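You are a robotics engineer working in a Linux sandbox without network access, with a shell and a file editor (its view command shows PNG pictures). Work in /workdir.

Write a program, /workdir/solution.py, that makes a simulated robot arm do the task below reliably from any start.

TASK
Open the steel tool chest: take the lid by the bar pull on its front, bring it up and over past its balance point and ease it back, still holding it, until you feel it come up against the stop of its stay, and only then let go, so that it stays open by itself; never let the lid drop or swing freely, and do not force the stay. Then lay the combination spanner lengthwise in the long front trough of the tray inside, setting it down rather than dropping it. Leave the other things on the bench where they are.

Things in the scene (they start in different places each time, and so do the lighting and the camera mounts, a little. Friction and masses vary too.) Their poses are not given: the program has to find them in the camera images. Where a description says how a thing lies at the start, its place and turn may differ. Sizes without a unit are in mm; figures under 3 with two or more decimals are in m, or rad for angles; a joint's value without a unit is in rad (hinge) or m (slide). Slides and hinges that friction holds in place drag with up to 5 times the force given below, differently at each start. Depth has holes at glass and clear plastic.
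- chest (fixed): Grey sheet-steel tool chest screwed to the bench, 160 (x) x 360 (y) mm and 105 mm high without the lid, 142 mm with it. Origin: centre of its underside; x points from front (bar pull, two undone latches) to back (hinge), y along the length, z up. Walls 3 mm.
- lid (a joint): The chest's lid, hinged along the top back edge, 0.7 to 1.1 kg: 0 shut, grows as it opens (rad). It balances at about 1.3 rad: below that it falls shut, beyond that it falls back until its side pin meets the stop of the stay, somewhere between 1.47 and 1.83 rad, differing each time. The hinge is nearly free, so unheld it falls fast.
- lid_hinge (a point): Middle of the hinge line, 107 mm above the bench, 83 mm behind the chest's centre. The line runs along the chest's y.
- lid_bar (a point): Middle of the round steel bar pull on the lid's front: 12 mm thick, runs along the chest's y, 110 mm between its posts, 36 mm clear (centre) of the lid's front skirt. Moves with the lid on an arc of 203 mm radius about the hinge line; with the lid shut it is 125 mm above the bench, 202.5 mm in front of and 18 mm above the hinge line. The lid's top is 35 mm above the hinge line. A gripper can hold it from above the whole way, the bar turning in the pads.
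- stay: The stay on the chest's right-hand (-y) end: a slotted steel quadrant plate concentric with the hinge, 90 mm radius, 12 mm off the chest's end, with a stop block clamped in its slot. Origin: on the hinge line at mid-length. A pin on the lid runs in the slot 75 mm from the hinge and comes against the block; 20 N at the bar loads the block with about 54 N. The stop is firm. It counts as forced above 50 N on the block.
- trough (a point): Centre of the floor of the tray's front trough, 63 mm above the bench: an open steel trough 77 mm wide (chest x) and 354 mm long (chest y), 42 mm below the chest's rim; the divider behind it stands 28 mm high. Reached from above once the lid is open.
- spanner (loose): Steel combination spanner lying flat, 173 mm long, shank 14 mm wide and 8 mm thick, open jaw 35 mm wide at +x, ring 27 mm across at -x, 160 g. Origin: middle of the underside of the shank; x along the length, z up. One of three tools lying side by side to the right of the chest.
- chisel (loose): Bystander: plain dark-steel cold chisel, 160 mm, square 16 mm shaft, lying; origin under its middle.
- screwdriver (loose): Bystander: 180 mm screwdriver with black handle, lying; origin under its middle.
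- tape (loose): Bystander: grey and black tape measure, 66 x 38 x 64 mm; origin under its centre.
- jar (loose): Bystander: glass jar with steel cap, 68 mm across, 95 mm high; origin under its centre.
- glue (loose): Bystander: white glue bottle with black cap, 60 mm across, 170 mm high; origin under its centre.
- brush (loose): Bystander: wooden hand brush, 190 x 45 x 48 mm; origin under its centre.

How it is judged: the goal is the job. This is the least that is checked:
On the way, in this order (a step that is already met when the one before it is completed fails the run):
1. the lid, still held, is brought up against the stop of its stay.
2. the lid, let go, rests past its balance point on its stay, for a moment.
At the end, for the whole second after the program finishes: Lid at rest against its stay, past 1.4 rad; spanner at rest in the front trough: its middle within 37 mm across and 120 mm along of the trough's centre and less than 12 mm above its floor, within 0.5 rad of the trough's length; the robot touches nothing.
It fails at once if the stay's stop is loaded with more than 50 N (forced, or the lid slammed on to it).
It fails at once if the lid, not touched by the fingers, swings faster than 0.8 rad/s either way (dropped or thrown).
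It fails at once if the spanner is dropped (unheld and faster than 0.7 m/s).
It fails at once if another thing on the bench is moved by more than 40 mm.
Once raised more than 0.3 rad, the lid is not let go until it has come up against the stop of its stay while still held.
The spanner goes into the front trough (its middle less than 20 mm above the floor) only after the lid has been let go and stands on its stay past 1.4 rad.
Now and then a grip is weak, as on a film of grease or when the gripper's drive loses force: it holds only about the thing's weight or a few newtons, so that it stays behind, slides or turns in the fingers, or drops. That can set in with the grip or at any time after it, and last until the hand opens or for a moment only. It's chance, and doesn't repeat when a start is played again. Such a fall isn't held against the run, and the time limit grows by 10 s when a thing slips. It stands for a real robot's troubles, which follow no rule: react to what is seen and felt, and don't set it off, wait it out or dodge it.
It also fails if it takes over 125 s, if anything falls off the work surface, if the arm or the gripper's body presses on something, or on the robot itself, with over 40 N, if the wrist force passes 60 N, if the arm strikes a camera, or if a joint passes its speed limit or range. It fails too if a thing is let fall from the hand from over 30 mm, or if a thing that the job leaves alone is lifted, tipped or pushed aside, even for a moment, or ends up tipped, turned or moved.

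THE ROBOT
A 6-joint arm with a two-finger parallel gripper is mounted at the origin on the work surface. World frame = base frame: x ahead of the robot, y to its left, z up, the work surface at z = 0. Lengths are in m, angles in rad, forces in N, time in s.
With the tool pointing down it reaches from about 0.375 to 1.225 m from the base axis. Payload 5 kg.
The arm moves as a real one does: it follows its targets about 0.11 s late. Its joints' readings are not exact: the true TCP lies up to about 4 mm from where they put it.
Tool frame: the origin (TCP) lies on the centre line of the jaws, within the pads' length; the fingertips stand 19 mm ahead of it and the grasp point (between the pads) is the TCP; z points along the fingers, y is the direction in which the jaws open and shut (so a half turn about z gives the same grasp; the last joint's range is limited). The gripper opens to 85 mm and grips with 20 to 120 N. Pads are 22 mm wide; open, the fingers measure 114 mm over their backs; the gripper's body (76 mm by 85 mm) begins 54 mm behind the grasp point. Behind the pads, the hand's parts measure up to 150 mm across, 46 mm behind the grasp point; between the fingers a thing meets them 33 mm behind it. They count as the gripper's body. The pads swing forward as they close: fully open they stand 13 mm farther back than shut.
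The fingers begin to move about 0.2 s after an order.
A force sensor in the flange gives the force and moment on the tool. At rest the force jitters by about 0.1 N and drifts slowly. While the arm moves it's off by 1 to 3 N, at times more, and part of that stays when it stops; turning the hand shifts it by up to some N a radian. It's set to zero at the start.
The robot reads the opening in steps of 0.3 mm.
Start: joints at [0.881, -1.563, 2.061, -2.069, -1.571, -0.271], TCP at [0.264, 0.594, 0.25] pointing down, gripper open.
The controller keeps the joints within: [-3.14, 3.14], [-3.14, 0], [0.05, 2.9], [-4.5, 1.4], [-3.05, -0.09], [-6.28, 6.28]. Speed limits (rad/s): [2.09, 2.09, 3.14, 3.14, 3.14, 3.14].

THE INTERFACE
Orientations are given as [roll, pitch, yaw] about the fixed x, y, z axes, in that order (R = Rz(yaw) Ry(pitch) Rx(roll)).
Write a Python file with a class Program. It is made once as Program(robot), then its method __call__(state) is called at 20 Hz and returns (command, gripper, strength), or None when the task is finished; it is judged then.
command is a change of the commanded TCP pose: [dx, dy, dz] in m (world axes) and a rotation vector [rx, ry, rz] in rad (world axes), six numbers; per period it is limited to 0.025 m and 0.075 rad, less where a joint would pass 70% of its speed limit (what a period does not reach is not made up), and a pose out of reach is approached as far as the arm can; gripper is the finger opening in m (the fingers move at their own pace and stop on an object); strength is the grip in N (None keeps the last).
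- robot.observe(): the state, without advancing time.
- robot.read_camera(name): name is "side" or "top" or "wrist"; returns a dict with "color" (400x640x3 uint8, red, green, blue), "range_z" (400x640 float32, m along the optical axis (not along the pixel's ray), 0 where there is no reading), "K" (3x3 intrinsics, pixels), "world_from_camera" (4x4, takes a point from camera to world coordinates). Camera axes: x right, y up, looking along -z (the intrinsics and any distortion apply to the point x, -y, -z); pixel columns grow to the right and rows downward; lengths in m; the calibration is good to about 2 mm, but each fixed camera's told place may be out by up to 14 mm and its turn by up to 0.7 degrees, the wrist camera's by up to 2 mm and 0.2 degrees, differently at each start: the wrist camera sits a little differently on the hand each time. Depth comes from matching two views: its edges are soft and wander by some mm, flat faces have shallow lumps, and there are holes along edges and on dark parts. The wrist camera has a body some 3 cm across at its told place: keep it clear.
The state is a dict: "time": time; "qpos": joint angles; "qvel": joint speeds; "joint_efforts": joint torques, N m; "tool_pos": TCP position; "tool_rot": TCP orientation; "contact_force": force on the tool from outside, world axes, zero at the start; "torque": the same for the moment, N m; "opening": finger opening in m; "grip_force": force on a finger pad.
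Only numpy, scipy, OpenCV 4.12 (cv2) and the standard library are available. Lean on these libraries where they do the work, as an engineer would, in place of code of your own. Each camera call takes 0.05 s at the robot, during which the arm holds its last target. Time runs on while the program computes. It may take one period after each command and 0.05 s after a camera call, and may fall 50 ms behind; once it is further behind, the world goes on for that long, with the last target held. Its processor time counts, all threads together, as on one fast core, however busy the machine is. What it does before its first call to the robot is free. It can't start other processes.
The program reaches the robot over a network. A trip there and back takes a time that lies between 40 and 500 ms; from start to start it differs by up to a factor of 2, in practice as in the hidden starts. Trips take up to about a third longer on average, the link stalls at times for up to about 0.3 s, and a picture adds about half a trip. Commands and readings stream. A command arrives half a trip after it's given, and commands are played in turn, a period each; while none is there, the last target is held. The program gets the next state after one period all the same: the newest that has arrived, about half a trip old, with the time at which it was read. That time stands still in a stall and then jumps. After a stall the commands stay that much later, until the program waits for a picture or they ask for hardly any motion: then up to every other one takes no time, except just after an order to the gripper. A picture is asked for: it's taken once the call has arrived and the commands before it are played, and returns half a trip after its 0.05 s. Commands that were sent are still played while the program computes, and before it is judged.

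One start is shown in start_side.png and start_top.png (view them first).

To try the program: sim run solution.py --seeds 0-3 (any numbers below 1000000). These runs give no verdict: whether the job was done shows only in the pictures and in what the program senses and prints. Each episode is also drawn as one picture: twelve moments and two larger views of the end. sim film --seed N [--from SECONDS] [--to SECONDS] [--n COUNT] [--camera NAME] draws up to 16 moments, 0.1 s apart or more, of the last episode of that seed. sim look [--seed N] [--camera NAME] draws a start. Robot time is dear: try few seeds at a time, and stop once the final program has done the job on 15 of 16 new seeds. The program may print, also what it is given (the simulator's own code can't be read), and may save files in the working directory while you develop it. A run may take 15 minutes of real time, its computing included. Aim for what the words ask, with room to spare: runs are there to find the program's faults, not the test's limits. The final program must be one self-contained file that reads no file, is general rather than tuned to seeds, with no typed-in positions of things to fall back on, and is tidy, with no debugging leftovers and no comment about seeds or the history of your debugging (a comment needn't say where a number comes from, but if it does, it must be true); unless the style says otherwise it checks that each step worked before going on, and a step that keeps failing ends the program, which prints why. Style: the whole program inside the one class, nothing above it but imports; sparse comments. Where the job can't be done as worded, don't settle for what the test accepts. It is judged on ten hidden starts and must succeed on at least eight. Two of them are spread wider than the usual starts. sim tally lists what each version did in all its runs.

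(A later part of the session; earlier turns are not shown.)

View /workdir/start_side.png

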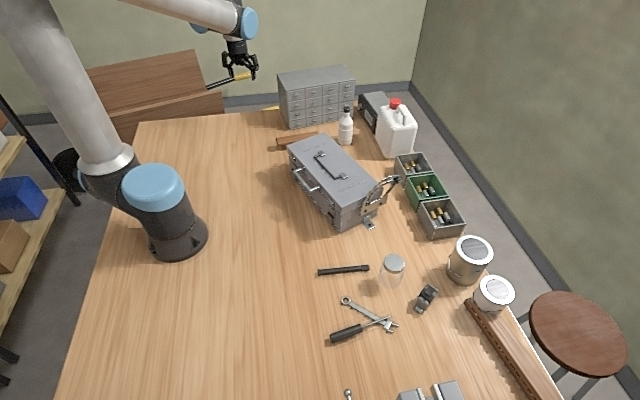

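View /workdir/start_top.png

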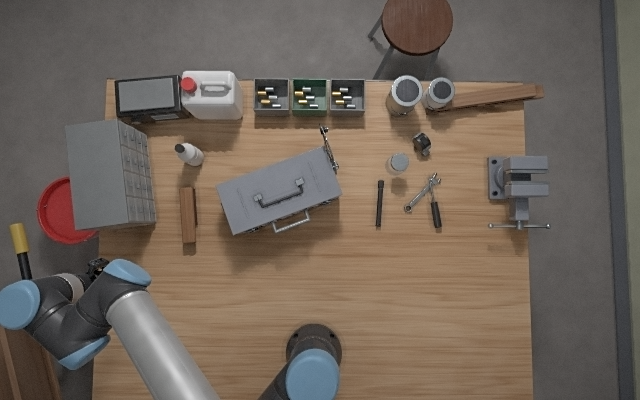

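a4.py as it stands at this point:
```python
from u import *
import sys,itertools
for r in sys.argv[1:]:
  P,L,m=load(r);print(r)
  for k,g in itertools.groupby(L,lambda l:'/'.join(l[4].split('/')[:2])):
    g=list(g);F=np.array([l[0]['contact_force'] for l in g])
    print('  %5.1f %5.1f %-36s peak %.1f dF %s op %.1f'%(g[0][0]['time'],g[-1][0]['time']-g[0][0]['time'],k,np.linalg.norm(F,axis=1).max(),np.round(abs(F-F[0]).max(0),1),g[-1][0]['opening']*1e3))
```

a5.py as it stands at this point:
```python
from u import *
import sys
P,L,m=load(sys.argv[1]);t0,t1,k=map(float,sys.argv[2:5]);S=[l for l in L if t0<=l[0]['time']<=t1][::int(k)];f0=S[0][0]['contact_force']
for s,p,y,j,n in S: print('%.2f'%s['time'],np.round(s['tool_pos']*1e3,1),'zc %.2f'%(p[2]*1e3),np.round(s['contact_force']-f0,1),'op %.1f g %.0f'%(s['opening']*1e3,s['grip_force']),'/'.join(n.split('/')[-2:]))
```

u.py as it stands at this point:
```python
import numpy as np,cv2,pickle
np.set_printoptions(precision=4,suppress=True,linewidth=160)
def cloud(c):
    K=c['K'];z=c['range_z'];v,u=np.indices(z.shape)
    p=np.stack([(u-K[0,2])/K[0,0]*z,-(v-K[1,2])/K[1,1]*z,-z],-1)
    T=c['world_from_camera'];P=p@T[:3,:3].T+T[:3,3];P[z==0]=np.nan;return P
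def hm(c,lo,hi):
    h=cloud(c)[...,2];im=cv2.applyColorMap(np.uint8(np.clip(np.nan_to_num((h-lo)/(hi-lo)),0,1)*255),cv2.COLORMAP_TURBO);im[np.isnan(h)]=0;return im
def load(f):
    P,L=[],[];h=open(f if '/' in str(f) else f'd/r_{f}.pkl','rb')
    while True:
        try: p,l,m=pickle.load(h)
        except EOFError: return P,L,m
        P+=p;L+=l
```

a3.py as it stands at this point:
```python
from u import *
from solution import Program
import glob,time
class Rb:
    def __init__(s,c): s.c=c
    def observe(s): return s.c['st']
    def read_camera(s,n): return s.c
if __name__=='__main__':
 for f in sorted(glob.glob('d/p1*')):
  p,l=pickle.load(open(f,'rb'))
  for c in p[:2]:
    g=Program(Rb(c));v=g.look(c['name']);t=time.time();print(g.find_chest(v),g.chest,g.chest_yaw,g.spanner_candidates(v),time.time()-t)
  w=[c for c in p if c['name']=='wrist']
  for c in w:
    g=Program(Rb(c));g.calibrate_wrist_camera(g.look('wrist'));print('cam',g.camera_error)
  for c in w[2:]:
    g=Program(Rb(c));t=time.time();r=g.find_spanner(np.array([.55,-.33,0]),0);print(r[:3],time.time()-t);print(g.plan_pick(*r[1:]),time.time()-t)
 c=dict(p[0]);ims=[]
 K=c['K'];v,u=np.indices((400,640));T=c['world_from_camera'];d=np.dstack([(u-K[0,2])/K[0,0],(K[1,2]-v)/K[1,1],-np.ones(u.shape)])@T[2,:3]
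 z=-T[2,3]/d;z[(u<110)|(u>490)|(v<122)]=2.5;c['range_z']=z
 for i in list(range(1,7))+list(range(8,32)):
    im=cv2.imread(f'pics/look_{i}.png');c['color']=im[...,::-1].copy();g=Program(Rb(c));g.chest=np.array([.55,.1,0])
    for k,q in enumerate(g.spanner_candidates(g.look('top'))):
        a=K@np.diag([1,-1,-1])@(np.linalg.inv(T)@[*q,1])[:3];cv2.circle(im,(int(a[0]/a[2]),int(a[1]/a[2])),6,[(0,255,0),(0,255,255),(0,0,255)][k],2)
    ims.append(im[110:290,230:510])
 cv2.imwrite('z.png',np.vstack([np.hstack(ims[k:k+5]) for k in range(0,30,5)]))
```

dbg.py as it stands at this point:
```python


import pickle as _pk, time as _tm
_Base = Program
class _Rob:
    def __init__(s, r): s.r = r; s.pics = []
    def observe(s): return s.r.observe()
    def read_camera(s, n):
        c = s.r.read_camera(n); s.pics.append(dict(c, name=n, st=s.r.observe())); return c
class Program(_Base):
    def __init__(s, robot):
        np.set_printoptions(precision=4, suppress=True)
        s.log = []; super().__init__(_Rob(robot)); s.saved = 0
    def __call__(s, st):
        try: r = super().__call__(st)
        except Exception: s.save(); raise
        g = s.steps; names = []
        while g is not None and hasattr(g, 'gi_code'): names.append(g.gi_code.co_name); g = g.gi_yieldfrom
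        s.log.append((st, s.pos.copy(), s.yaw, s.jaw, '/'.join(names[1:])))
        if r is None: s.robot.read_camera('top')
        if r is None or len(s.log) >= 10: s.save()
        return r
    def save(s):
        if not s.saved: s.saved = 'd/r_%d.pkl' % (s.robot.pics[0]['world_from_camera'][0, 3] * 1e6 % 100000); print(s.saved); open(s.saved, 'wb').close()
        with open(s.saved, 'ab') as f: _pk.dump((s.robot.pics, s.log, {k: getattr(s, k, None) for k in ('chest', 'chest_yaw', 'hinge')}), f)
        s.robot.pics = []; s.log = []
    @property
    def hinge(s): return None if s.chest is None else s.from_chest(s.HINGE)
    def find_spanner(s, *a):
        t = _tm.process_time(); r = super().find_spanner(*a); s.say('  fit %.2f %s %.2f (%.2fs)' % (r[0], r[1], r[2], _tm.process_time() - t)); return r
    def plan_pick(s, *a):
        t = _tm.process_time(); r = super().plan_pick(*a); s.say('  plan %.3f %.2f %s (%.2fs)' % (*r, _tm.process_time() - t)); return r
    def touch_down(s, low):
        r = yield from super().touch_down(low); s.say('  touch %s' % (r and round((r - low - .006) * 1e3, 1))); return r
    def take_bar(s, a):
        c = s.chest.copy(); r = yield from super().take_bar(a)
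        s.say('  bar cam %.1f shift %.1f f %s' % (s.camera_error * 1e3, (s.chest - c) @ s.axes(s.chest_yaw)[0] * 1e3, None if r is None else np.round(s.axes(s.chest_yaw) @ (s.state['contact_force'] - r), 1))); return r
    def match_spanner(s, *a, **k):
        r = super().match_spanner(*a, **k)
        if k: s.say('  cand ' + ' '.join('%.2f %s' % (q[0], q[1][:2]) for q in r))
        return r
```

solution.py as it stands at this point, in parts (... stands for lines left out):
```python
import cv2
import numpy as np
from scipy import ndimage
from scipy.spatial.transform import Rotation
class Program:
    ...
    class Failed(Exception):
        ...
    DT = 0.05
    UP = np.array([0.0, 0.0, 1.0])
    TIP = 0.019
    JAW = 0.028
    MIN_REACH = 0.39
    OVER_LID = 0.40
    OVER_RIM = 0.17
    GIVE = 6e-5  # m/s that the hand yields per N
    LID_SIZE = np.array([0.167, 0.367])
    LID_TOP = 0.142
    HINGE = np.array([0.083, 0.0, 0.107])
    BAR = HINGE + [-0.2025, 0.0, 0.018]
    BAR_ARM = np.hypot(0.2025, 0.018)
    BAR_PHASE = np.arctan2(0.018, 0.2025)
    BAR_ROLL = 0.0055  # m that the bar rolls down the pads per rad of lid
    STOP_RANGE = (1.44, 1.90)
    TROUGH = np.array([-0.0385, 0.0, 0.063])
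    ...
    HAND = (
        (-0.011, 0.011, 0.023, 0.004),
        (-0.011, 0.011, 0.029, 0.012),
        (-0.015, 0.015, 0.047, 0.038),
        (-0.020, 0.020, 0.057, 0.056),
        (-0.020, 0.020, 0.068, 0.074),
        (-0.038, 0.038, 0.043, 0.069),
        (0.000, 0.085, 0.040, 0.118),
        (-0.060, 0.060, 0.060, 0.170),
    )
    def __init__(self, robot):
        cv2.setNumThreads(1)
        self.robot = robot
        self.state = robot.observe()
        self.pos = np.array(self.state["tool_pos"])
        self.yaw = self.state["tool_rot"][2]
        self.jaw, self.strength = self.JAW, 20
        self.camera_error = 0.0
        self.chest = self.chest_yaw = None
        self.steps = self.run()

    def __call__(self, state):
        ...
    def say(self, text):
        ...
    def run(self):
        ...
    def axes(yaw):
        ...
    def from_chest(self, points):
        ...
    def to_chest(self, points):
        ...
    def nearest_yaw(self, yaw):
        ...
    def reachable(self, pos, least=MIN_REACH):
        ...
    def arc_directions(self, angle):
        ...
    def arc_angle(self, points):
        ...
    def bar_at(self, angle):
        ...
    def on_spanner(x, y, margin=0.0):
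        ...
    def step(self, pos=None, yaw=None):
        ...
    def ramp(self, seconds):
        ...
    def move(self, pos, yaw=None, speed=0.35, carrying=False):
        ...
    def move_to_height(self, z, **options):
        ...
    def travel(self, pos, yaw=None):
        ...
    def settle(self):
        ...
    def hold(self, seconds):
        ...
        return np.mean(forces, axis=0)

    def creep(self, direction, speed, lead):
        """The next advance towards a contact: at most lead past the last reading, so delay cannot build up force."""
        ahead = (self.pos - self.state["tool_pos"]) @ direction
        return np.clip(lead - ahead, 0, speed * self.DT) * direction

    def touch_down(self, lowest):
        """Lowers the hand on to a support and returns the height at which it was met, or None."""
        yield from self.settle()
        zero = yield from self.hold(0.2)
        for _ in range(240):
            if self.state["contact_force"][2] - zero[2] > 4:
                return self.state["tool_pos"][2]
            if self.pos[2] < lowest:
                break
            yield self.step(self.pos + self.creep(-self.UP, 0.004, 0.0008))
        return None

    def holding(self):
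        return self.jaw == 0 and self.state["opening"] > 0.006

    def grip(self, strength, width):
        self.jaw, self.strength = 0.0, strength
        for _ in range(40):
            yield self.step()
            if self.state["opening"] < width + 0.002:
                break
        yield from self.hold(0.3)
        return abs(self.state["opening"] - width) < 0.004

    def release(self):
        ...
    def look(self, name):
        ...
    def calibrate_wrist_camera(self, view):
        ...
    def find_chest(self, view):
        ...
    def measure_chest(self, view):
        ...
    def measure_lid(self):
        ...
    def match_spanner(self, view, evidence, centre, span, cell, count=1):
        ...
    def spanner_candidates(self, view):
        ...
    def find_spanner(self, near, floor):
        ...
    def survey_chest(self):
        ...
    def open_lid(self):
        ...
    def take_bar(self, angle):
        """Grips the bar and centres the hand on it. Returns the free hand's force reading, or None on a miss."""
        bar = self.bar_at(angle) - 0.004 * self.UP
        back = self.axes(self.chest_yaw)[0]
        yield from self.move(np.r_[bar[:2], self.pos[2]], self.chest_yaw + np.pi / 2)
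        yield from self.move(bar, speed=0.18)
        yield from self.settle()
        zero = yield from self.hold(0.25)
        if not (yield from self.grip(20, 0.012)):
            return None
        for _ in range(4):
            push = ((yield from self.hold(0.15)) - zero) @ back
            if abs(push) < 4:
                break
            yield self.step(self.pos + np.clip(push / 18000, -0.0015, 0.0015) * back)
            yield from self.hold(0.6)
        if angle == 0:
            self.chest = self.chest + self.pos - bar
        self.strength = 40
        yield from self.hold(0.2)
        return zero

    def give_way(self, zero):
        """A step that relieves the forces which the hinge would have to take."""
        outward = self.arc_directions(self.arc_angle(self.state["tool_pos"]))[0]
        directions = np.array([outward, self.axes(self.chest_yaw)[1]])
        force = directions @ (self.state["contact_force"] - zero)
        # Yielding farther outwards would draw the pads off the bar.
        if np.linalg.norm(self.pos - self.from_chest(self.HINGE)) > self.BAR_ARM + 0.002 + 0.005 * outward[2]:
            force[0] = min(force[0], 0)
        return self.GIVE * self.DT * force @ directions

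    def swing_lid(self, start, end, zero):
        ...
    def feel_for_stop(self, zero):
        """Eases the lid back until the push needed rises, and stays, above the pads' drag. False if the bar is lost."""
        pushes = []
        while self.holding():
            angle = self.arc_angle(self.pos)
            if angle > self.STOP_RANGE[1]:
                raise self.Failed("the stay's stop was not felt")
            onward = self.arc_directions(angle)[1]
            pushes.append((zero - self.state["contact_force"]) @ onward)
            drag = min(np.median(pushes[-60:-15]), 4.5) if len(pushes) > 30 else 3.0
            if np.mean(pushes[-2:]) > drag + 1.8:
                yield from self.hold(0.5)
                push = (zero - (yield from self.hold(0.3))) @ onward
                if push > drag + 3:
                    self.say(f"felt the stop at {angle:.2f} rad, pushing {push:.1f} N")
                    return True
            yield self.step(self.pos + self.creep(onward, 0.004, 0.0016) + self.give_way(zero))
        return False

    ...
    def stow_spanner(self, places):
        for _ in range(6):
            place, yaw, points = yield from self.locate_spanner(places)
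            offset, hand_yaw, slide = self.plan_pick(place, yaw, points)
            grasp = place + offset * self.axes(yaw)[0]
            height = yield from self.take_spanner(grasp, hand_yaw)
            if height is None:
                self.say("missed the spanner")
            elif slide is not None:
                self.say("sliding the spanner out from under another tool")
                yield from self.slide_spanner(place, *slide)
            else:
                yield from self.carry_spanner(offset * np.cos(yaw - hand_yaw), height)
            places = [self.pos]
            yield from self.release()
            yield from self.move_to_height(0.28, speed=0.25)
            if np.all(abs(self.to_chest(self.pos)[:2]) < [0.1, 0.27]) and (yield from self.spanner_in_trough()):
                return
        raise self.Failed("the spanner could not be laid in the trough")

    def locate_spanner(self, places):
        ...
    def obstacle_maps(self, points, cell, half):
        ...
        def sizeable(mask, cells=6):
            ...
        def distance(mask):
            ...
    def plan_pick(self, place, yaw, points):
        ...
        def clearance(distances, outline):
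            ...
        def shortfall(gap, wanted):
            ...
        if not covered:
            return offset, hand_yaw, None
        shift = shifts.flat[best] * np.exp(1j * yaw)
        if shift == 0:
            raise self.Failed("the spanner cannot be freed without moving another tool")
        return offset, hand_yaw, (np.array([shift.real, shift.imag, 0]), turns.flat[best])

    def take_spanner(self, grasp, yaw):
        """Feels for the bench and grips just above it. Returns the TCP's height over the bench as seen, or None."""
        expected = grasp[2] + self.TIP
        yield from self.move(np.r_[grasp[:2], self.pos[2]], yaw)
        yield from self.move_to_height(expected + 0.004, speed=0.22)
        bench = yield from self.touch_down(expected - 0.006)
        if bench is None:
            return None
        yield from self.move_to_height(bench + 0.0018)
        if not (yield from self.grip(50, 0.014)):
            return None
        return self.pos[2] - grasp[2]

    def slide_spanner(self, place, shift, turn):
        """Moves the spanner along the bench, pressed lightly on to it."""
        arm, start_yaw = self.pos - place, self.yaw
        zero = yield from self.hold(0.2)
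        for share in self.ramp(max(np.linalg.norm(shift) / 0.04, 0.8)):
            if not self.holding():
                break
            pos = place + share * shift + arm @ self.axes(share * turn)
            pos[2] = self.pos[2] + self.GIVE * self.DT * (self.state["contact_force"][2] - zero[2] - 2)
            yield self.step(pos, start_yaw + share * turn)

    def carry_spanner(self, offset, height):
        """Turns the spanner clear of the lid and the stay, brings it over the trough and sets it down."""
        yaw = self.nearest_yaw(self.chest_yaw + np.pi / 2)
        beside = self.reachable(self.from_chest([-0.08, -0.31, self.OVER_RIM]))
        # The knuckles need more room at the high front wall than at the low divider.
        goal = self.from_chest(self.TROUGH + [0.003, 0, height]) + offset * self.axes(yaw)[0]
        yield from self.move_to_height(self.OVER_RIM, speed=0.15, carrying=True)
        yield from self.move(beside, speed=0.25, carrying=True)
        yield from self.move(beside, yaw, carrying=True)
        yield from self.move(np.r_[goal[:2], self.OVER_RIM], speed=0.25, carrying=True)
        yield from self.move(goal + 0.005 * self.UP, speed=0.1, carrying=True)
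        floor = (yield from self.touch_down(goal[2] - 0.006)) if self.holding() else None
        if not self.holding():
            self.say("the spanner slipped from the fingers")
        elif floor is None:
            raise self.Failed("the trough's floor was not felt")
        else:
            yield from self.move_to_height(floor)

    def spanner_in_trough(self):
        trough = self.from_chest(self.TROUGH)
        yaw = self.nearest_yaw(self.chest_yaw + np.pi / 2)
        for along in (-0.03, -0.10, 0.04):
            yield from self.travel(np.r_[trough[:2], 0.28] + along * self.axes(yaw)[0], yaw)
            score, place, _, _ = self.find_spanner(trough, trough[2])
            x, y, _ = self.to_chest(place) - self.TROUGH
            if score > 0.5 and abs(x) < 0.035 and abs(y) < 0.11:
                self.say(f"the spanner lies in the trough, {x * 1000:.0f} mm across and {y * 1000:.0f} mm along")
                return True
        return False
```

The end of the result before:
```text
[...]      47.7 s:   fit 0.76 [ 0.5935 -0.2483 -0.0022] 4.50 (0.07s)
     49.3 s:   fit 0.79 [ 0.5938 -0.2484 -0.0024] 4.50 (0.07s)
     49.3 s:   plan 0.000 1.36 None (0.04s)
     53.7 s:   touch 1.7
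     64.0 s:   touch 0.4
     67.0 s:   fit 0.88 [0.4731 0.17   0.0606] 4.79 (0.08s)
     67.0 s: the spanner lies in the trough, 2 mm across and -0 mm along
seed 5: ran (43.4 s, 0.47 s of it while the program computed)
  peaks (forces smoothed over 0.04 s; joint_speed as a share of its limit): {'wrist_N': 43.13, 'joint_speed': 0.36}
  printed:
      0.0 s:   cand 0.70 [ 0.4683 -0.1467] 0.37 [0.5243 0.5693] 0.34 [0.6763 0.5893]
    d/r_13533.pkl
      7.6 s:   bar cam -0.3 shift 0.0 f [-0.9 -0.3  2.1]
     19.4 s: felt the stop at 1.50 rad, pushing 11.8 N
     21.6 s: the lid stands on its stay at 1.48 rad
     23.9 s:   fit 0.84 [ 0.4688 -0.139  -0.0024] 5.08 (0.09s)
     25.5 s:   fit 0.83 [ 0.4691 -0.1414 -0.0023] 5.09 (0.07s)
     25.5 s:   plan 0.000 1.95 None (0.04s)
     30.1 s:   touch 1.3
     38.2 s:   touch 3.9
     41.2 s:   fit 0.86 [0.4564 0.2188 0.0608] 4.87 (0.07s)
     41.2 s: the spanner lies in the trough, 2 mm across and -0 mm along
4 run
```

```bash
cd /workdir; python3 a4.py 13533;  python3 a5.py 13533 36 39.5 2
cat > a6.py <<'E'
from u import *
import sys
rows=[]
for r in sys.argv[1:]:
  P,L,m=load(r);w=[c['color'][...,::-1] for c in P if c['name']=='wrist'];t=[c['color'][...,::-1][100:300,150:470] for c in P if c['name']=='top']
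  rs=lambda i:cv2.resize(i,(480,300))
  row=np.hstack([rs(w[3]),rs(w[-2]),rs(w[-1]),rs(np.uint8(np.clip(128+1.5*(t[-1]*1.-t[0]),0,255)))]);cv2.putText(row,r,(5,25),0,.8,(255,255,255),2);rows.append(row)
cv2.imwrite('z.png',np.vstack(rows))
E
python3 a6.py 17869 29968 2123 13533
```

View /workdir/z.png

```text
13533
    0.0   3.3 survey_chest/travel                  peak 3.1 dF [2.5 2.9 2.6] op 28.0
    3.3   4.2 open_lid/take_bar                    peak 5.4 dF [2.7 1.3 5. ] op 11.2
    7.6   7.9 open_lid/swing_lid                   peak 14.5 dF [11.2  3.9 11. ] op 10.9
   15.5   3.8 open_lid/feel_for_stop               peak 15.7 dF [8.3 1.5 5. ] op 10.9
   19.4   0.5 open_lid/release                     peak 15.8 dF [10.5  2.4  7.5] op 20.4
   19.9   0.6 open_lid/move_to_height              peak 3.5 dF [1.4 0.8 2.7] op 28.0
   20.6   0.9 open_lid/measure_lid                 peak 4.0 dF [1.7 3.6 2.4] op 28.0
   21.6   3.9 stow_spanner/locate_spanner          peak 5.2 dF [3.2 2.9 2.6] op 28.0
   25.5   5.7 stow_spanner/take_spanner            peak 45.1 dF [15.7 10.3 39.6] op 13.1
   31.3   7.2 stow_spanner/carry_spanner           peak 13.8 dF [ 2.9  2.2 12. ] op 11.4
   38.6   0.5 stow_spanner/release                 peak 11.9 dF [ 3.   0.8 12.5] op 22.0
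   39.1   1.2 stow_spanner/move_to_height          peak 3.8 dF [2.1 1.6 2.4] op 28.0
   40.4   0.8 stow_spanner/spanner_in_trough       peak 4.1 dF [1.9 3.4 0.8] op 28.0
   41.2   0.0                                      peak 1.9 dF [0. 0. 0.] op 28.0
36.01 [457.  219.2 168.8] zc 147.99 [0. 0. 0.] op 11.4 g 50 carry_spanner/move
36.11 [457.  219.3 165.7] zc 138.72 [0.3 0.6 0.1] op 11.4 g 50 carry_spanner/move
36.21 [457.  219.3 160.5] zc 128.88 [-0.1  0.2  0.8] op 11.4 g 50 carry_spanner/move
36.31 [457.  219.3 153.5] zc 119.05 [0.5 1.3 0.9] op 11.4 g 50 carry_spanner/move
36.41 [457.  219.3 145.1] zc 109.78 [ 0.9 -0.1  0.2] op 11.4 g 50 carry_spanner/move
36.51 [457.  219.3 135.7] zc 101.62 [-0.4  0.6  0.6] op 11.4 g 50 carry_spanner/move
36.61 [457.  219.3 125.9] zc 95.05 [-0.5 -0.3  0.9] op 11.4 g 50 carry_spanner/move
36.71 [457.  219.3 116.3] zc 90.44 [-0.9 -0.3 -0.2] op 11.4 g 50 carry_spanner/move
36.81 [456.9 219.3 107.4] zc 88.07 [-0.6 -0.7  0.2] op 11.4 g 50 carry_spanner/move
36.89 [456.9 219.3 100.9] zc 87.77 [-0.9  0.1 -0.3] op 11.4 g 50 touch_down/settle
37.00 [456.9 219.2  94.1] zc 87.77 [-0.3  0.6 -0.1] op 11.4 g 50 touch_down/settle
37.10 [456.9 219.2  90.1] zc 87.77 [-0.5  0.5 -0.5] op 11.4 g 50 touch_down/settle
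37.21 [456.8 219.2  88.1] zc 87.77 [-0.5  0.4  0. ] op 11.4 g 50 touch_down/settle
37.31 [456.9 219.3  87.7] zc 87.77 [-0.6  0.4  0.5] op 11.4 g 50 touch_down/hold
37.41 [456.9 219.3  87.7] zc 87.77 [-0.5  0.1  0. ] op 11.4 g 50 touch_down/hold
37.51 [456.9 219.3  87.7] zc 87.57 [-0.5  0.5  0.1] op 11.4 g 50 touch_down/touch_down
37.61 [456.9 219.3  87.7] zc 87.17 [-0.7  0.4  0.4] op 11.4 g 50 touch_down/touch_down
37.70 [456.9 219.3  87.7] zc 86.87 [-0.4  0.5  0. ] op 11.4 g 50 touch_down/touch_down
37.81 [457.  219.3  87.6] zc 86.83 [-0.6  0.7  0.3] op 11.4 g 50 touch_down/touch_down
37.91 [457.  219.3  87.3] zc 86.54 [-0.6  0.2  0.4] op 11.4 g 50 touch_down/touch_down
38.01 [457.  219.3  87. ] zc 86.18 [-0.4  0.5  0.9] op 11.4 g 50 touch_down/touch_down
38.11 [456.9 219.3  86.8] zc 85.99 [-0.2  0.8  0.5] op 11.4 g 50 touch_down/touch_down
38.20 [457.  219.3  86.7] zc 85.87 [-1.   0.8  2.3] op 11.4 g 50 touch_down/touch_down
38.31 [457.2 219.3  86.6] zc 86.01 [-1.9  0.4  8.2] op 11.4 g 51 move_to_height/move
38.39 [457.4 219.3  86.5] zc 86.33 [-2.5  0.  11.5] op 11.4 g 52 move_to_height/move
38.51 [457.6 219.3  86.5] zc 86.59 [-3.   0.  14.3] op 11.4 g 52 move_to_height/move
38.61 [457.7 219.3  86.5] zc 86.63 [-2.1 -0.2 12.6] op 11.4 g 52 stow_spanner/release
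38.70 [457.6 219.3  86.6] zc 86.63 [1.  0.4 6. ] op 11.4 g 51 stow_spanner/release
38.81 [457.3 219.3  86.6] zc 86.63 [-0.   0.7  2.7] op 11.4 g 51 stow_spanner/release
38.90 [457.2 219.3  86.7] zc 86.63 [0.1 0.5 2.1] op 11.4 g 50 stow_spanner/release
39.01 [457.1 219.3  86.7] zc 86.63 [0.3 0.6 2.3] op 11.4 g 50 stow_spanner/release
39.11 [457.  219.3  86.6] zc 86.63 [-0.2  0.3  1.8] op 22.0 g 0 stow_spanner/release
39.19 [457.  219.3  86.6] zc 89.66 [-0.2  0.2  1.5] op 28.0 g 0 move_to_height/move
39.31 [457.1 219.3  86.6] zc 98.59 [-0.1  0.6  1.4] op 28.0 g 0 move_to_height/move
39.41 [457.  219.3  86.6] zc 112.83 [-0.1  0.6  1.5] op 28.0 g 0 move_to_height/move
39.50 [457.  219.3  87.4] zc 131.51 [-0.2  0.6  0.8] op 28.0 g 0 move_to_height/move
```

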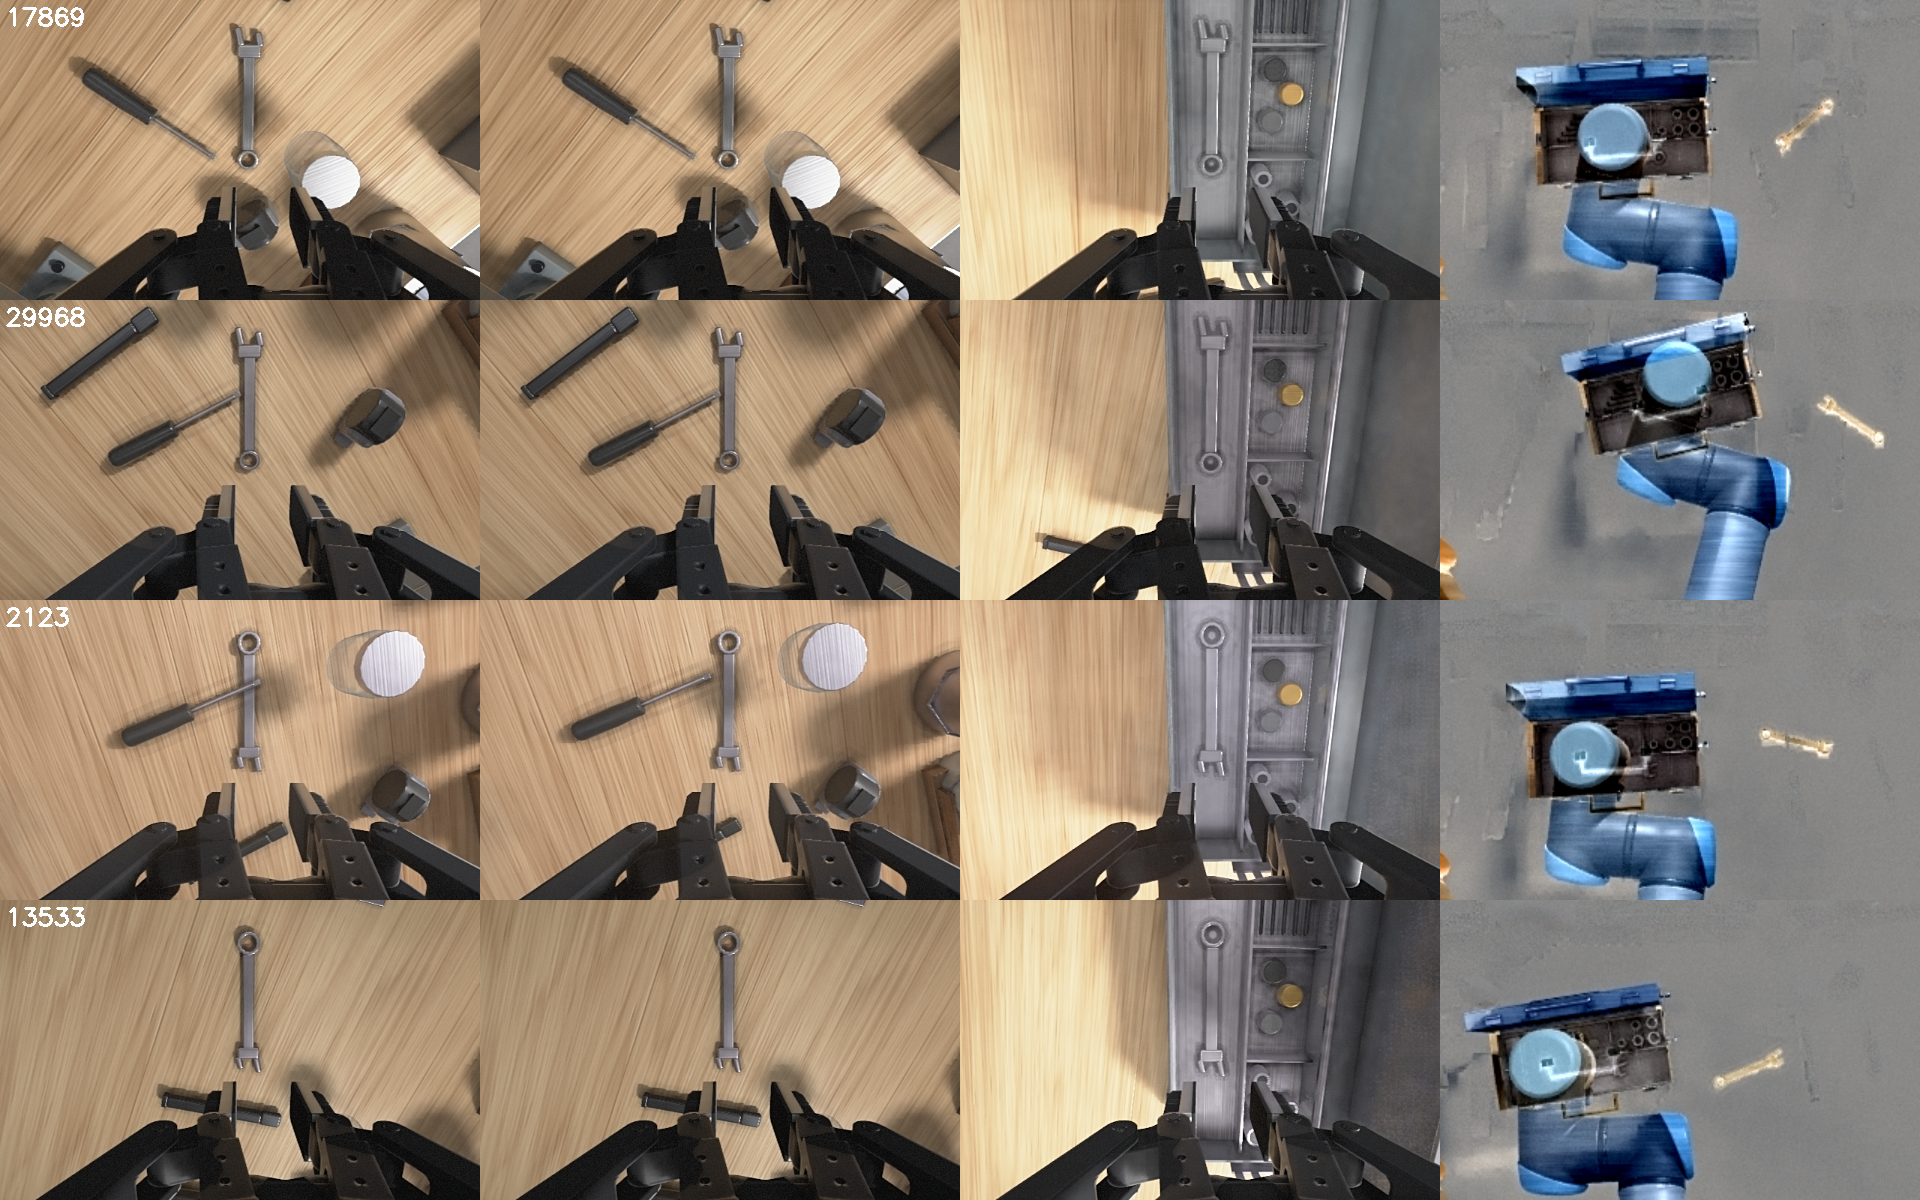

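```bash
cd /workdir; python3 a5.py 13533 29.9 32.6 1
```

```text
29.91 [ 469.1 -141.4   18.4] zc 17.57 [0. 0. 0.] op 28.0 g 0 touch_down/touch_down
29.96 [ 469.1 -141.4   18.3] zc 17.49 [ 0.4  0.3 -0.5] op 28.0 g 0 touch_down/touch_down
30.01 [ 469.1 -141.4   18.2] zc 17.40 [ 0.4 -0.1 -0.2] op 28.0 g 0 touch_down/touch_down
30.05 [ 469.1 -141.4   18.1] zc 17.32 [ 0.3 -0.1  0.5] op 28.0 g 0 touch_down/touch_down
30.10 [ 469.1 -141.4   18. ] zc 17.44 [-2.8  2.6  8.8] op 28.0 g 4 move_to_height/move
30.16 [ 469.2 -141.4   18. ] zc 17.79 [-6.8  5.  18.7] op 28.0 g 10 move_to_height/move
30.20 [ 469.2 -141.4   17.9] zc 18.30 [-9.2  6.5 23.8] op 28.0 g 12 move_to_height/move
30.26 [ 469.2 -141.4   17.9] zc 18.86 [-11.5   8.1  30.4] op 28.0 g 15 move_to_height/move
30.30 [ 469.2 -141.4   17.9] zc 19.36 [-13.1   9.   34.3] op 28.0 g 17 move_to_height/move
30.36 [ 469.2 -141.4   17.8] zc 19.71 [-15.5  10.7  39.5] op 28.0 g 20 move_to_height/move
30.41 [ 469.2 -141.4   17.9] zc 19.83 [-15.4  10.4  38.4] op 28.0 g 19 move_to_height/move
30.46 [ 469.2 -141.4   17.9] zc 19.83 [-10.9   7.8  27.2] op 28.0 g 14 take_spanner/grip
30.51 [ 469.1 -141.4   18. ] zc 19.83 [-3.1  2.2  6.5] op 28.0 g 3 take_spanner/grip
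30.55 [ 469.1 -141.4   18.2] zc 19.83 [ 0.4  0.1 -0.4] op 28.0 g 0 take_spanner/grip
30.61 [ 469.1 -141.4   18.7] zc 19.83 [ 0.8  0.2 -0.3] op 28.0 g 0 take_spanner/grip
30.66 [ 469.1 -141.4   19.1] zc 19.83 [ 1.   0.3 -0.3] op 28.0 g 0 take_spanner/grip
30.71 [ 469.1 -141.4   19.5] zc 19.83 [ 0.7  0.2 -0.7] op 28.0 g 0 take_spanner/grip
30.76 [ 469.1 -141.4   19.7] zc 19.83 [ 0.5  0.4 -0.8] op 28.0 g 0 take_spanner/grip
30.81 [ 469.1 -141.4   19.8] zc 19.83 [ 0.8  0.4 -0.8] op 28.0 g 0 take_spanner/grip
30.85 [ 469.1 -141.4   19.8] zc 19.83 [ 0.4  0.3 -0.8] op 28.0 g 0 take_spanner/grip
30.91 [ 469.1 -141.4   19.8] zc 19.83 [ 0.6 -0.1 -0.7] op 24.5 g 0 take_spanner/grip
30.95 [ 469.1 -141.4   19.8] zc 19.83 [ 0.4  0.1 -1.2] op 18.5 g 0 take_spanner/grip
31.01 [ 469.3 -141.5   20. ] zc 19.83 [0.3 0.3 5.9] op 12.0 g 51 grip/hold
31.06 [ 469.3 -141.5   20. ] zc 19.83 [0.1 0.9 3.6] op 12.0 g 51 grip/hold
31.11 [ 469.3 -141.5   20. ] zc 19.83 [0.4 0.9 3.7] op 12.0 g 51 grip/hold
31.16 [ 469.3 -141.5   20. ] zc 19.83 [-0.1  1.1  3.8] op 12.0 g 51 grip/hold
31.21 [ 469.3 -141.5   20. ] zc 19.83 [0.1 1.1 3.9] op 12.0 g 51 grip/hold
31.26 [ 469.3 -141.5   20. ] zc 19.83 [ 0.6 -0.1 -2. ] op 13.1 g 24 grip/hold
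31.30 [ 469.2 -141.4   19.9] zc 20.20 [1.1 0.1 0.1] op 13.6 g 14 move_to_height/move
31.35 [ 469.2 -141.4   19.9] zc 21.28 [ 0.3 -0.1  0.3] op 13.6 g 10 move_to_height/move
31.41 [ 469.2 -141.4   19.9] zc 23.07 [ 0.8  0.4 -0.2] op 13.6 g 10 move_to_height/move
31.45 [ 469.2 -141.4   19.9] zc 25.55 [0.9 0.1 0.3] op 13.6 g 10 move_to_height/move
31.51 [ 469.2 -141.4   19.9] zc 28.70 [ 0.6  0.2 -0. ] op 13.6 g 10 move_to_height/move
31.56 [ 469.2 -141.4   19.9] zc 32.49 [ 0.7  0.2 -0. ] op 13.6 g 10 move_to_height/move
31.61 [ 469.1 -141.4   19.9] zc 36.88 [ 0.9  0.4 -1.9] op 13.6 g 9 move_to_height/move
31.64 [ 469.1 -141.4   20.1] zc 41.83 [ 0.9 -0.2 -2. ] op 13.6 g 9 move_to_height/move
31.70 [ 469.  -141.3   21. ] zc 47.28 [ 0.7 -0.1 -2.7] op 13.6 g 9 move_to_height/move
31.76 [ 469.  -141.3   22.7] zc 53.20 [ 0.9 -0.5 -2.3] op 13.6 g 8 move_to_height/move
31.79 [ 469.  -141.3   24.1] zc 59.52 [ 0.6 -0.2 -4.6] op 11.4 g 53 move_to_height/move
31.86 [ 468.9 -141.3   27.7] zc 66.18 [ 1.  -0.  -2.7] op 11.4 g 50 move_to_height/move
31.91 [ 468.9 -141.3   31.2] zc 73.12 [ 0.9  0.  -2.9] op 11.4 g 50 move_to_height/move
31.94 [ 468.9 -141.3   33.8] zc 80.27 [ 1.6  0.3 -3.3] op 11.4 g 50 move_to_height/move
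32.01 [ 469.  -141.3   40. ] zc 87.56 [ 1.  -0.6 -2.7] op 11.4 g 50 move_to_height/move
32.06 [ 469.  -141.3   45.2] zc 94.92 [ 0.1  0.1 -3.1] op 11.4 g 50 move_to_height/move
32.11 [ 469.  -141.3   50.8] zc 102.28 [-0.2  0.6 -4.2] op 11.4 g 50 move_to_height/move
32.16 [ 469.  -141.3   57. ] zc 109.57 [ 1.2 -0.6 -4.2] op 11.4 g 50 move_to_height/move
32.20 [ 469.  -141.3   62.3] zc 116.71 [ 1.2  0.5 -3.8] op 11.4 g 50 move_to_height/move
32.26 [ 469.1 -141.3   70.2] zc 123.65 [ 0.9  0.7 -3.3] op 11.4 g 50 move_to_height/move
32.31 [ 469.1 -141.4   77.2] zc 130.31 [ 1.6  1.8 -2.8] op 11.4 g 50 move_to_height/move
32.35 [ 469.1 -141.4   83.2] zc 136.63 [ 0.9  1.  -3.2] op 11.4 g 50 move_to_height/move
32.41 [ 469.1 -141.4   91.7] zc 142.55 [ 0.5 -0.2 -3.6] op 11.4 g 50 move_to_height/move
32.45 [ 469.1 -141.4   97.8] zc 148.01 [ 0.9  1.6 -2.8] op 11.4 g 50 move_to_height/move
32.50 [ 469.1 -141.4  105.1] zc 152.96 [ 1.4 -0.  -2.7] op 11.4 g 50 move_to_height/move
32.56 [ 469.1 -141.4  113.5] zc 157.35 [ 0.2  0.7 -2.6] op 11.4 g 50 move_to_height/move
```

```bash
cd /workdir; cat > a7.py <<'E'
from a3 import *
for r,t in zip('26827 99426 17869 29968 2123 13533'.split(),[-.6,.9,.3,.2,1.7,1.3]):
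  P,L,m=load(r);o=[]
  for c in [c for c in P if c['name']=='wrist'][:4]:
    g=Program(Rb(c));v=g.look('wrist');x,y,z=g.axes(g.yaw)@(v['hand']-g.pos).T
    a=(abs(abs(y)-.0175)<.0025)&(x>.006)&(x<.014)&(z<0.012);b=(abs(y)<.022)&(abs(x)<.014)&(z<.014);f=(y<0)&b&(x<.005)&(x>-.008)
    o.append([np.percentile(z[a],1),np.percentile(z[a],3),np.percentile(z[b],1),np.percentile(z[f],2),np.median(z),np.median(x)])
  o=np.array(o)*1e3;print(r,t,np.round(o.mean(0)+[t,t,t,t,t,0],2),np.round(o.std(0),2))
E
python3 a7.py
```

```text
26827 -0.6 [-16.84 -13.86 -25.73 -22.07  41.7   10.52] [1.18 0.31 1.62 1.98 0.18 0.03]
99426 0.9 [-16.72 -13.96 -24.76 -25.69  43.08  10.56] [0.61 0.63 1.11 2.83 0.35 0.02]
17869 0.3 [-17.28 -13.92 -23.69 -19.49  41.92  10.  ] [1.68 0.36 2.36 0.95 0.3  0.03]
29968 0.2 [-15.65 -13.34 -27.62 -22.    43.7   11.54] [1.07 0.36 1.29 4.13 0.33 0.03]
2123 1.7 [-16.39 -14.02 -25.49 -20.32  46.47  11.92] [1.14 0.38 0.86 2.03 0.13 0.01]
13533 1.3 [-21.67 -14.27 -25.67 -21.05  47.28  12.74] [2.89 0.37 1.59 3.11 0.27 0.02]
```

```bash
cd /workdir; python3 - <<'E'
s=open('solution.py').read()
def rep(a,b):
    global s
    assert s.count(a)==1,a
    s=s.replace(a,b)
def block(a,b,new):
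    global s
    i=s.index(a);j=s.index(b,i);s=s[:i]+new+s[j:]
block("    def touch_down","    def holding",'''    def touch_down(self, expected, doubt):
        """Lowers the hand on to a support, slowest from doubt above it. Returns the height of contact, or None."""
        yield from self.settle()
        zero = yield from self.hold(0.2)
        for _ in range(300):
            z = self.state["tool_pos"][2]
            if self.state["contact_force"][2] - zero[2] > 4:
                return z
            if z < expected - 0.005:
                break
            lead = 0.0003 + np.clip(z - expected - doubt, 0, 0.0007)
            yield self.step(self.pos + self.creep(-self.UP, 0.004, lead))
        return None

''')
rep('''    def grip(self,''','''    def grip_is_firm(self):
        return self.holding() and self.state["grip_force"] > 0.5 * self.strength

    def grip(self,''')
rep("        self.camera_error = 0.0\n","        self.camera_error = 0.0\n        self.grasp_height = None\n")
rep("self.grip(20, 0.012)","self.grip(28, 0.012)")
rep('''        self.strength = 40
        yield from self.hold(0.2)
''','')
rep("        # Yielding farther outwards would draw the pads off the bar.","        # Yielding farther outwards draws the pads off the bar, so only a large force may do it.")
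rep("force[0] = min(force[0], 0)","force[0] -= np.clip(force[0], 0, 15)")
rep('''            if np.mean(pushes[-2:]) > drag + 1.8:
''','''            if len(pushes) > 10 and self.state["opening"] > 0.016:
                self.say(f"felt the stop part the fingers at {angle:.2f} rad")
                return True
            if np.mean(pushes[-2:]) > drag + 2:
''')
rep('''                if push > drag + 3:
                    self.say(f"felt the stop at {angle:.2f} rad, pushing {push:.1f} N")
                    return True
''','''                if push > drag + 4.5:
                    self.say(f"felt the stop at {angle:.2f} rad, pushing {push:.1f} N")
                    return True
                yield self.step(self.pos + 0.0005 * onward)
''')
rep("self.creep(onward, 0.004, 0.0016)","self.creep(onward, 0.003, 0.0015)")
block("            height = yield from self.take_spanner","                self.say(\"missed",'''            if not (yield from self.take_spanner(grasp, hand_yaw)):
''')
rep("np.cos(yaw - hand_yaw), height)","np.cos(yaw - hand_yaw))")
block("    def take_spanner","    def slide_spanner",'''    def take_spanner(self, grasp, yaw):
        """Grips with the fingertips just clear of the bench, whose height is felt for the first time round."""
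        yield from self.move(np.r_[grasp[:2], self.pos[2]], yaw)
        yield from self.move_to_height(grasp[2] + self.TIP + 0.004, speed=0.22)
        if self.grasp_height is None:
            bench = yield from self.touch_down(grasp[2] + self.TIP, 0.0028)
            if bench is None:
                return False
            self.grasp_height = bench + 0.0018 - grasp[2]
        yield from self.move_to_height(grasp[2] + self.grasp_height)
        yield from self.settle()
        for _ in range(2):
            if (yield from self.grip(50, 0.014)) and self.grip_is_firm():
                return True
            yield from self.release()
        return False

''')
block("    def carry_spanner","    def spanner_in_trough",'''    def carry_spanner(self, offset):
        """Turns the spanner clear of the lid and the stay, brings it over the trough and sets it down."""
        yaw = self.nearest_yaw(self.chest_yaw + np.pi / 2)
        beside = self.reachable(self.from_chest([-0.08, -0.31, self.OVER_RIM]))
        goal = self.pos
        yield from self.move_to_height(self.OVER_RIM, speed=0.15, carrying=True)
        if self.grip_is_firm():
            # The knuckles need more room at the high front wall than at the low divider.
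            goal = self.from_chest(self.TROUGH + [0.003, 0, self.grasp_height]) + offset * self.axes(yaw)[0]
            yield from self.move(beside, speed=0.25, carrying=True)
            yield from self.move(beside, yaw, carrying=True)
            yield from self.move(np.r_[goal[:2], self.OVER_RIM], speed=0.25, carrying=True)
        elif self.holding():
            self.say("the grip is weak; putting the spanner back to take it afresh")
        yield from self.move(goal + 0.007 * self.UP, speed=0.12, carrying=True)
        floor = (yield from self.touch_down(goal[2], 0.0005)) if self.holding() else None
        if not self.holding():
            self.say("the spanner slipped from the fingers")
        elif floor is None:
            raise self.Failed("nothing was felt under the spanner")
        else:
            yield from self.move_to_height(floor)

''')
open('solution.py','w').write(s)
d=open('dbg.py').read()
d=d.replace("touch_down(s, low)","touch_down(s, low, d)").replace("touch_down(low)","touch_down(low, d)").replace("r - low - .006","r - low")
d=d.replace("        g = s.steps;","""        weak = s.jaw == 0 and st['opening'] < .02 and st['grip_force'] < .5 * s.strength
        s.wk = getattr(s, 'wk', 0) + 1 if weak else 0
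        if s.wk in (5, 40): s.say('  WEAK %d g %.1f op %.1f' % (s.wk, st['grip_force'], st['opening'] * 1e3))
        g = s.steps;""")
open('dbg.py','w').write(d)
E
cat solution.py dbg.py > dev.py; sim run dev.py --seeds 6-11 | grep -v -e drawn -e fit
```

```text
seed 6: ran (78.41 s, 0.38 s of it while the program computed)
  peaks (forces smoothed over 0.04 s; joint_speed as a share of its limit): {'wrist_N': 11.92, 'joint_speed': 0.38}
  printed:
      0.0 s:   cand 0.69 [ 0.4692 -0.3183] 0.31 [ 0.4852 -0.2063] 0.29 [ 0.6812 -0.6223]
    d/r_37163.pkl
      8.5 s:   bar cam -0.3 shift 0.4 f [-1.5  0.5  3.3]
     44.1 s: felt the stop at 1.82 rad, pushing 8.3 N
     46.7 s: the lid stands on its stay at 1.80 rad
     52.6 s:   plan 0.000 0.23 None (0.03s)
     60.1 s:   touch -0.2
     73.2 s:   touch 0.1
     76.2 s: the spanner lies in the trough, 2 mm across and -0 mm along
seed 7: ran (60.51 s, 0.42 s of it while the program computed)
  peaks (forces smoothed over 0.04 s; joint_speed as a share of its limit): {'wrist_N': 14.57, 'joint_speed': 0.37}
  printed:
      0.0 s:   cand 0.62 [ 0.483  -0.2383] 0.42 [ 0.611  -0.6223] 0.39 [0.515  0.5657]
    d/r_94211.pkl
      9.3 s:   bar cam 0.8 shift -0.2 f [ 1.5 -0.7 -1. ]
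     28.0 s: felt the stop at 1.58 rad, pushing 10.6 N
     30.4 s: the lid stands on its stay at 1.56 rad
     34.7 s:   plan 0.000 0.98 None (0.04s)
     43.1 s:   touch -0.3
     55.0 s:   touch 0.3
     58.1 s: the spanner lies in the trough, 3 mm across and 2 mm along
seed 8: ran (72.51 s, 0.44 s of it while the program computed)
  peaks (forces smoothed over 0.04 s; joint_speed as a share of its limit): {'wrist_N': 20.25, 'joint_speed': 0.39}
  printed:
      0.0 s:   cand 0.66 [ 0.571  -0.2977] 0.49 [ 0.603  -0.6337] 0.29 [ 0.471  -0.2337]
    d/r_35356.pkl
      9.4 s:   bar cam 0.9 shift -0.5 f [-2.1  0.7  3.1]
     41.8 s: felt the stop at 1.78 rad, pushing 8.6 N
     44.2 s: the lid stands on its stay at 1.76 rad
     49.0 s:   plan 0.016 0.93 None (0.04s)
     56.2 s:   touch -0.6
     67.6 s:   touch 0.1
     70.4 s: the spanner lies in the trough, 3 mm across and -1 mm along
seed 9: ran (71.24 s, 0.39 s of it while the program computed)
  peaks (forces smoothed over 0.04 s; joint_speed as a share of its limit): {'wrist_N': 13.46, 'joint_speed': 0.34}
  printed:
      0.0 s:   cand 0.71 [ 0.5592 -0.3708] 0.49 [ 0.6032 -0.6228] 0.26 [ 0.4992 -0.2508]
    d/r_19011.pkl
      9.8 s:   bar cam -0.5 shift -0.5 f [ 1.7  0.2 -1.2]
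     38.7 s: felt the stop at 1.73 rad, pushing 10.0 N
     41.3 s: the lid stands on its stay at 1.71 rad
     45.8 s:   plan -0.016 1.68 None (0.04s)
     53.5 s:   touch 0.4
     65.5 s:   touch -0.2
     68.8 s: the spanner lies in the trough, 3 mm across and 2 mm along
seed 10: ran (70.93 s, 0.78 s of it while the program computed)
  peaks (forces smoothed over 0.04 s; joint_speed as a share of its limit): {'wrist_N': 10.59, 'joint_speed': 0.35}
  printed:
      0.0 s:   cand 0.64 [ 0.5667 -0.2336] 0.41 [ 0.6027 -0.6176] 0.38 [0.5227 0.5744]
    d/r_40993.pkl
      8.5 s:   bar cam 1.5 shift 0.4 f [-0.4  0.1  2. ]
     32.3 s: felt the stop at 1.66 rad, pushing 8.4 N
     34.7 s: the lid stands on its stay at 1.63 rad
     38.8 s:   plan 0.000 1.23 (array([0.008 , 0.0226, 0.    ]), np.float64(0.0)) (0.27s)
     45.8 s:   touch 0.2
     47.2 s: sliding the spanner out from under another tool
     53.5 s:   plan 0.000 1.23 None (0.04s)
     65.9 s:   touch 0.8
     68.8 s: the spanner lies in the trough, 2 mm across and -0 mm along
seed 11: ran (54.75 s, 0.4 s of it while the program computed)
  peaks (forces smoothed over 0.04 s; joint_speed as a share of its limit): {'wrist_N': 18.21, 'joint_speed': 0.41}
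  printed:
      0.0 s:   cand 0.75 [ 0.3365 -0.2942] 0.30 [ 0.4965 -0.4582] 0.27 [ 0.4125 -0.3742]
    d/r_6179.pkl
      8.4 s:   bar cam -0.1 shift -0.3 f [ 2.1  0.1 -1.6]
     23.4 s: felt the stop at 1.53 rad, pushing 10.3 N
     25.7 s: the lid stands on its stay at 1.51 rad
     30.7 s:   plan 0.000 2.01 None (0.04s)
     37.6 s:   touch 0.7
     49.3 s:   touch 0.4
     52.4 s: the spanner lies in the trough, 3 mm across and -0 mm along
6 run
```

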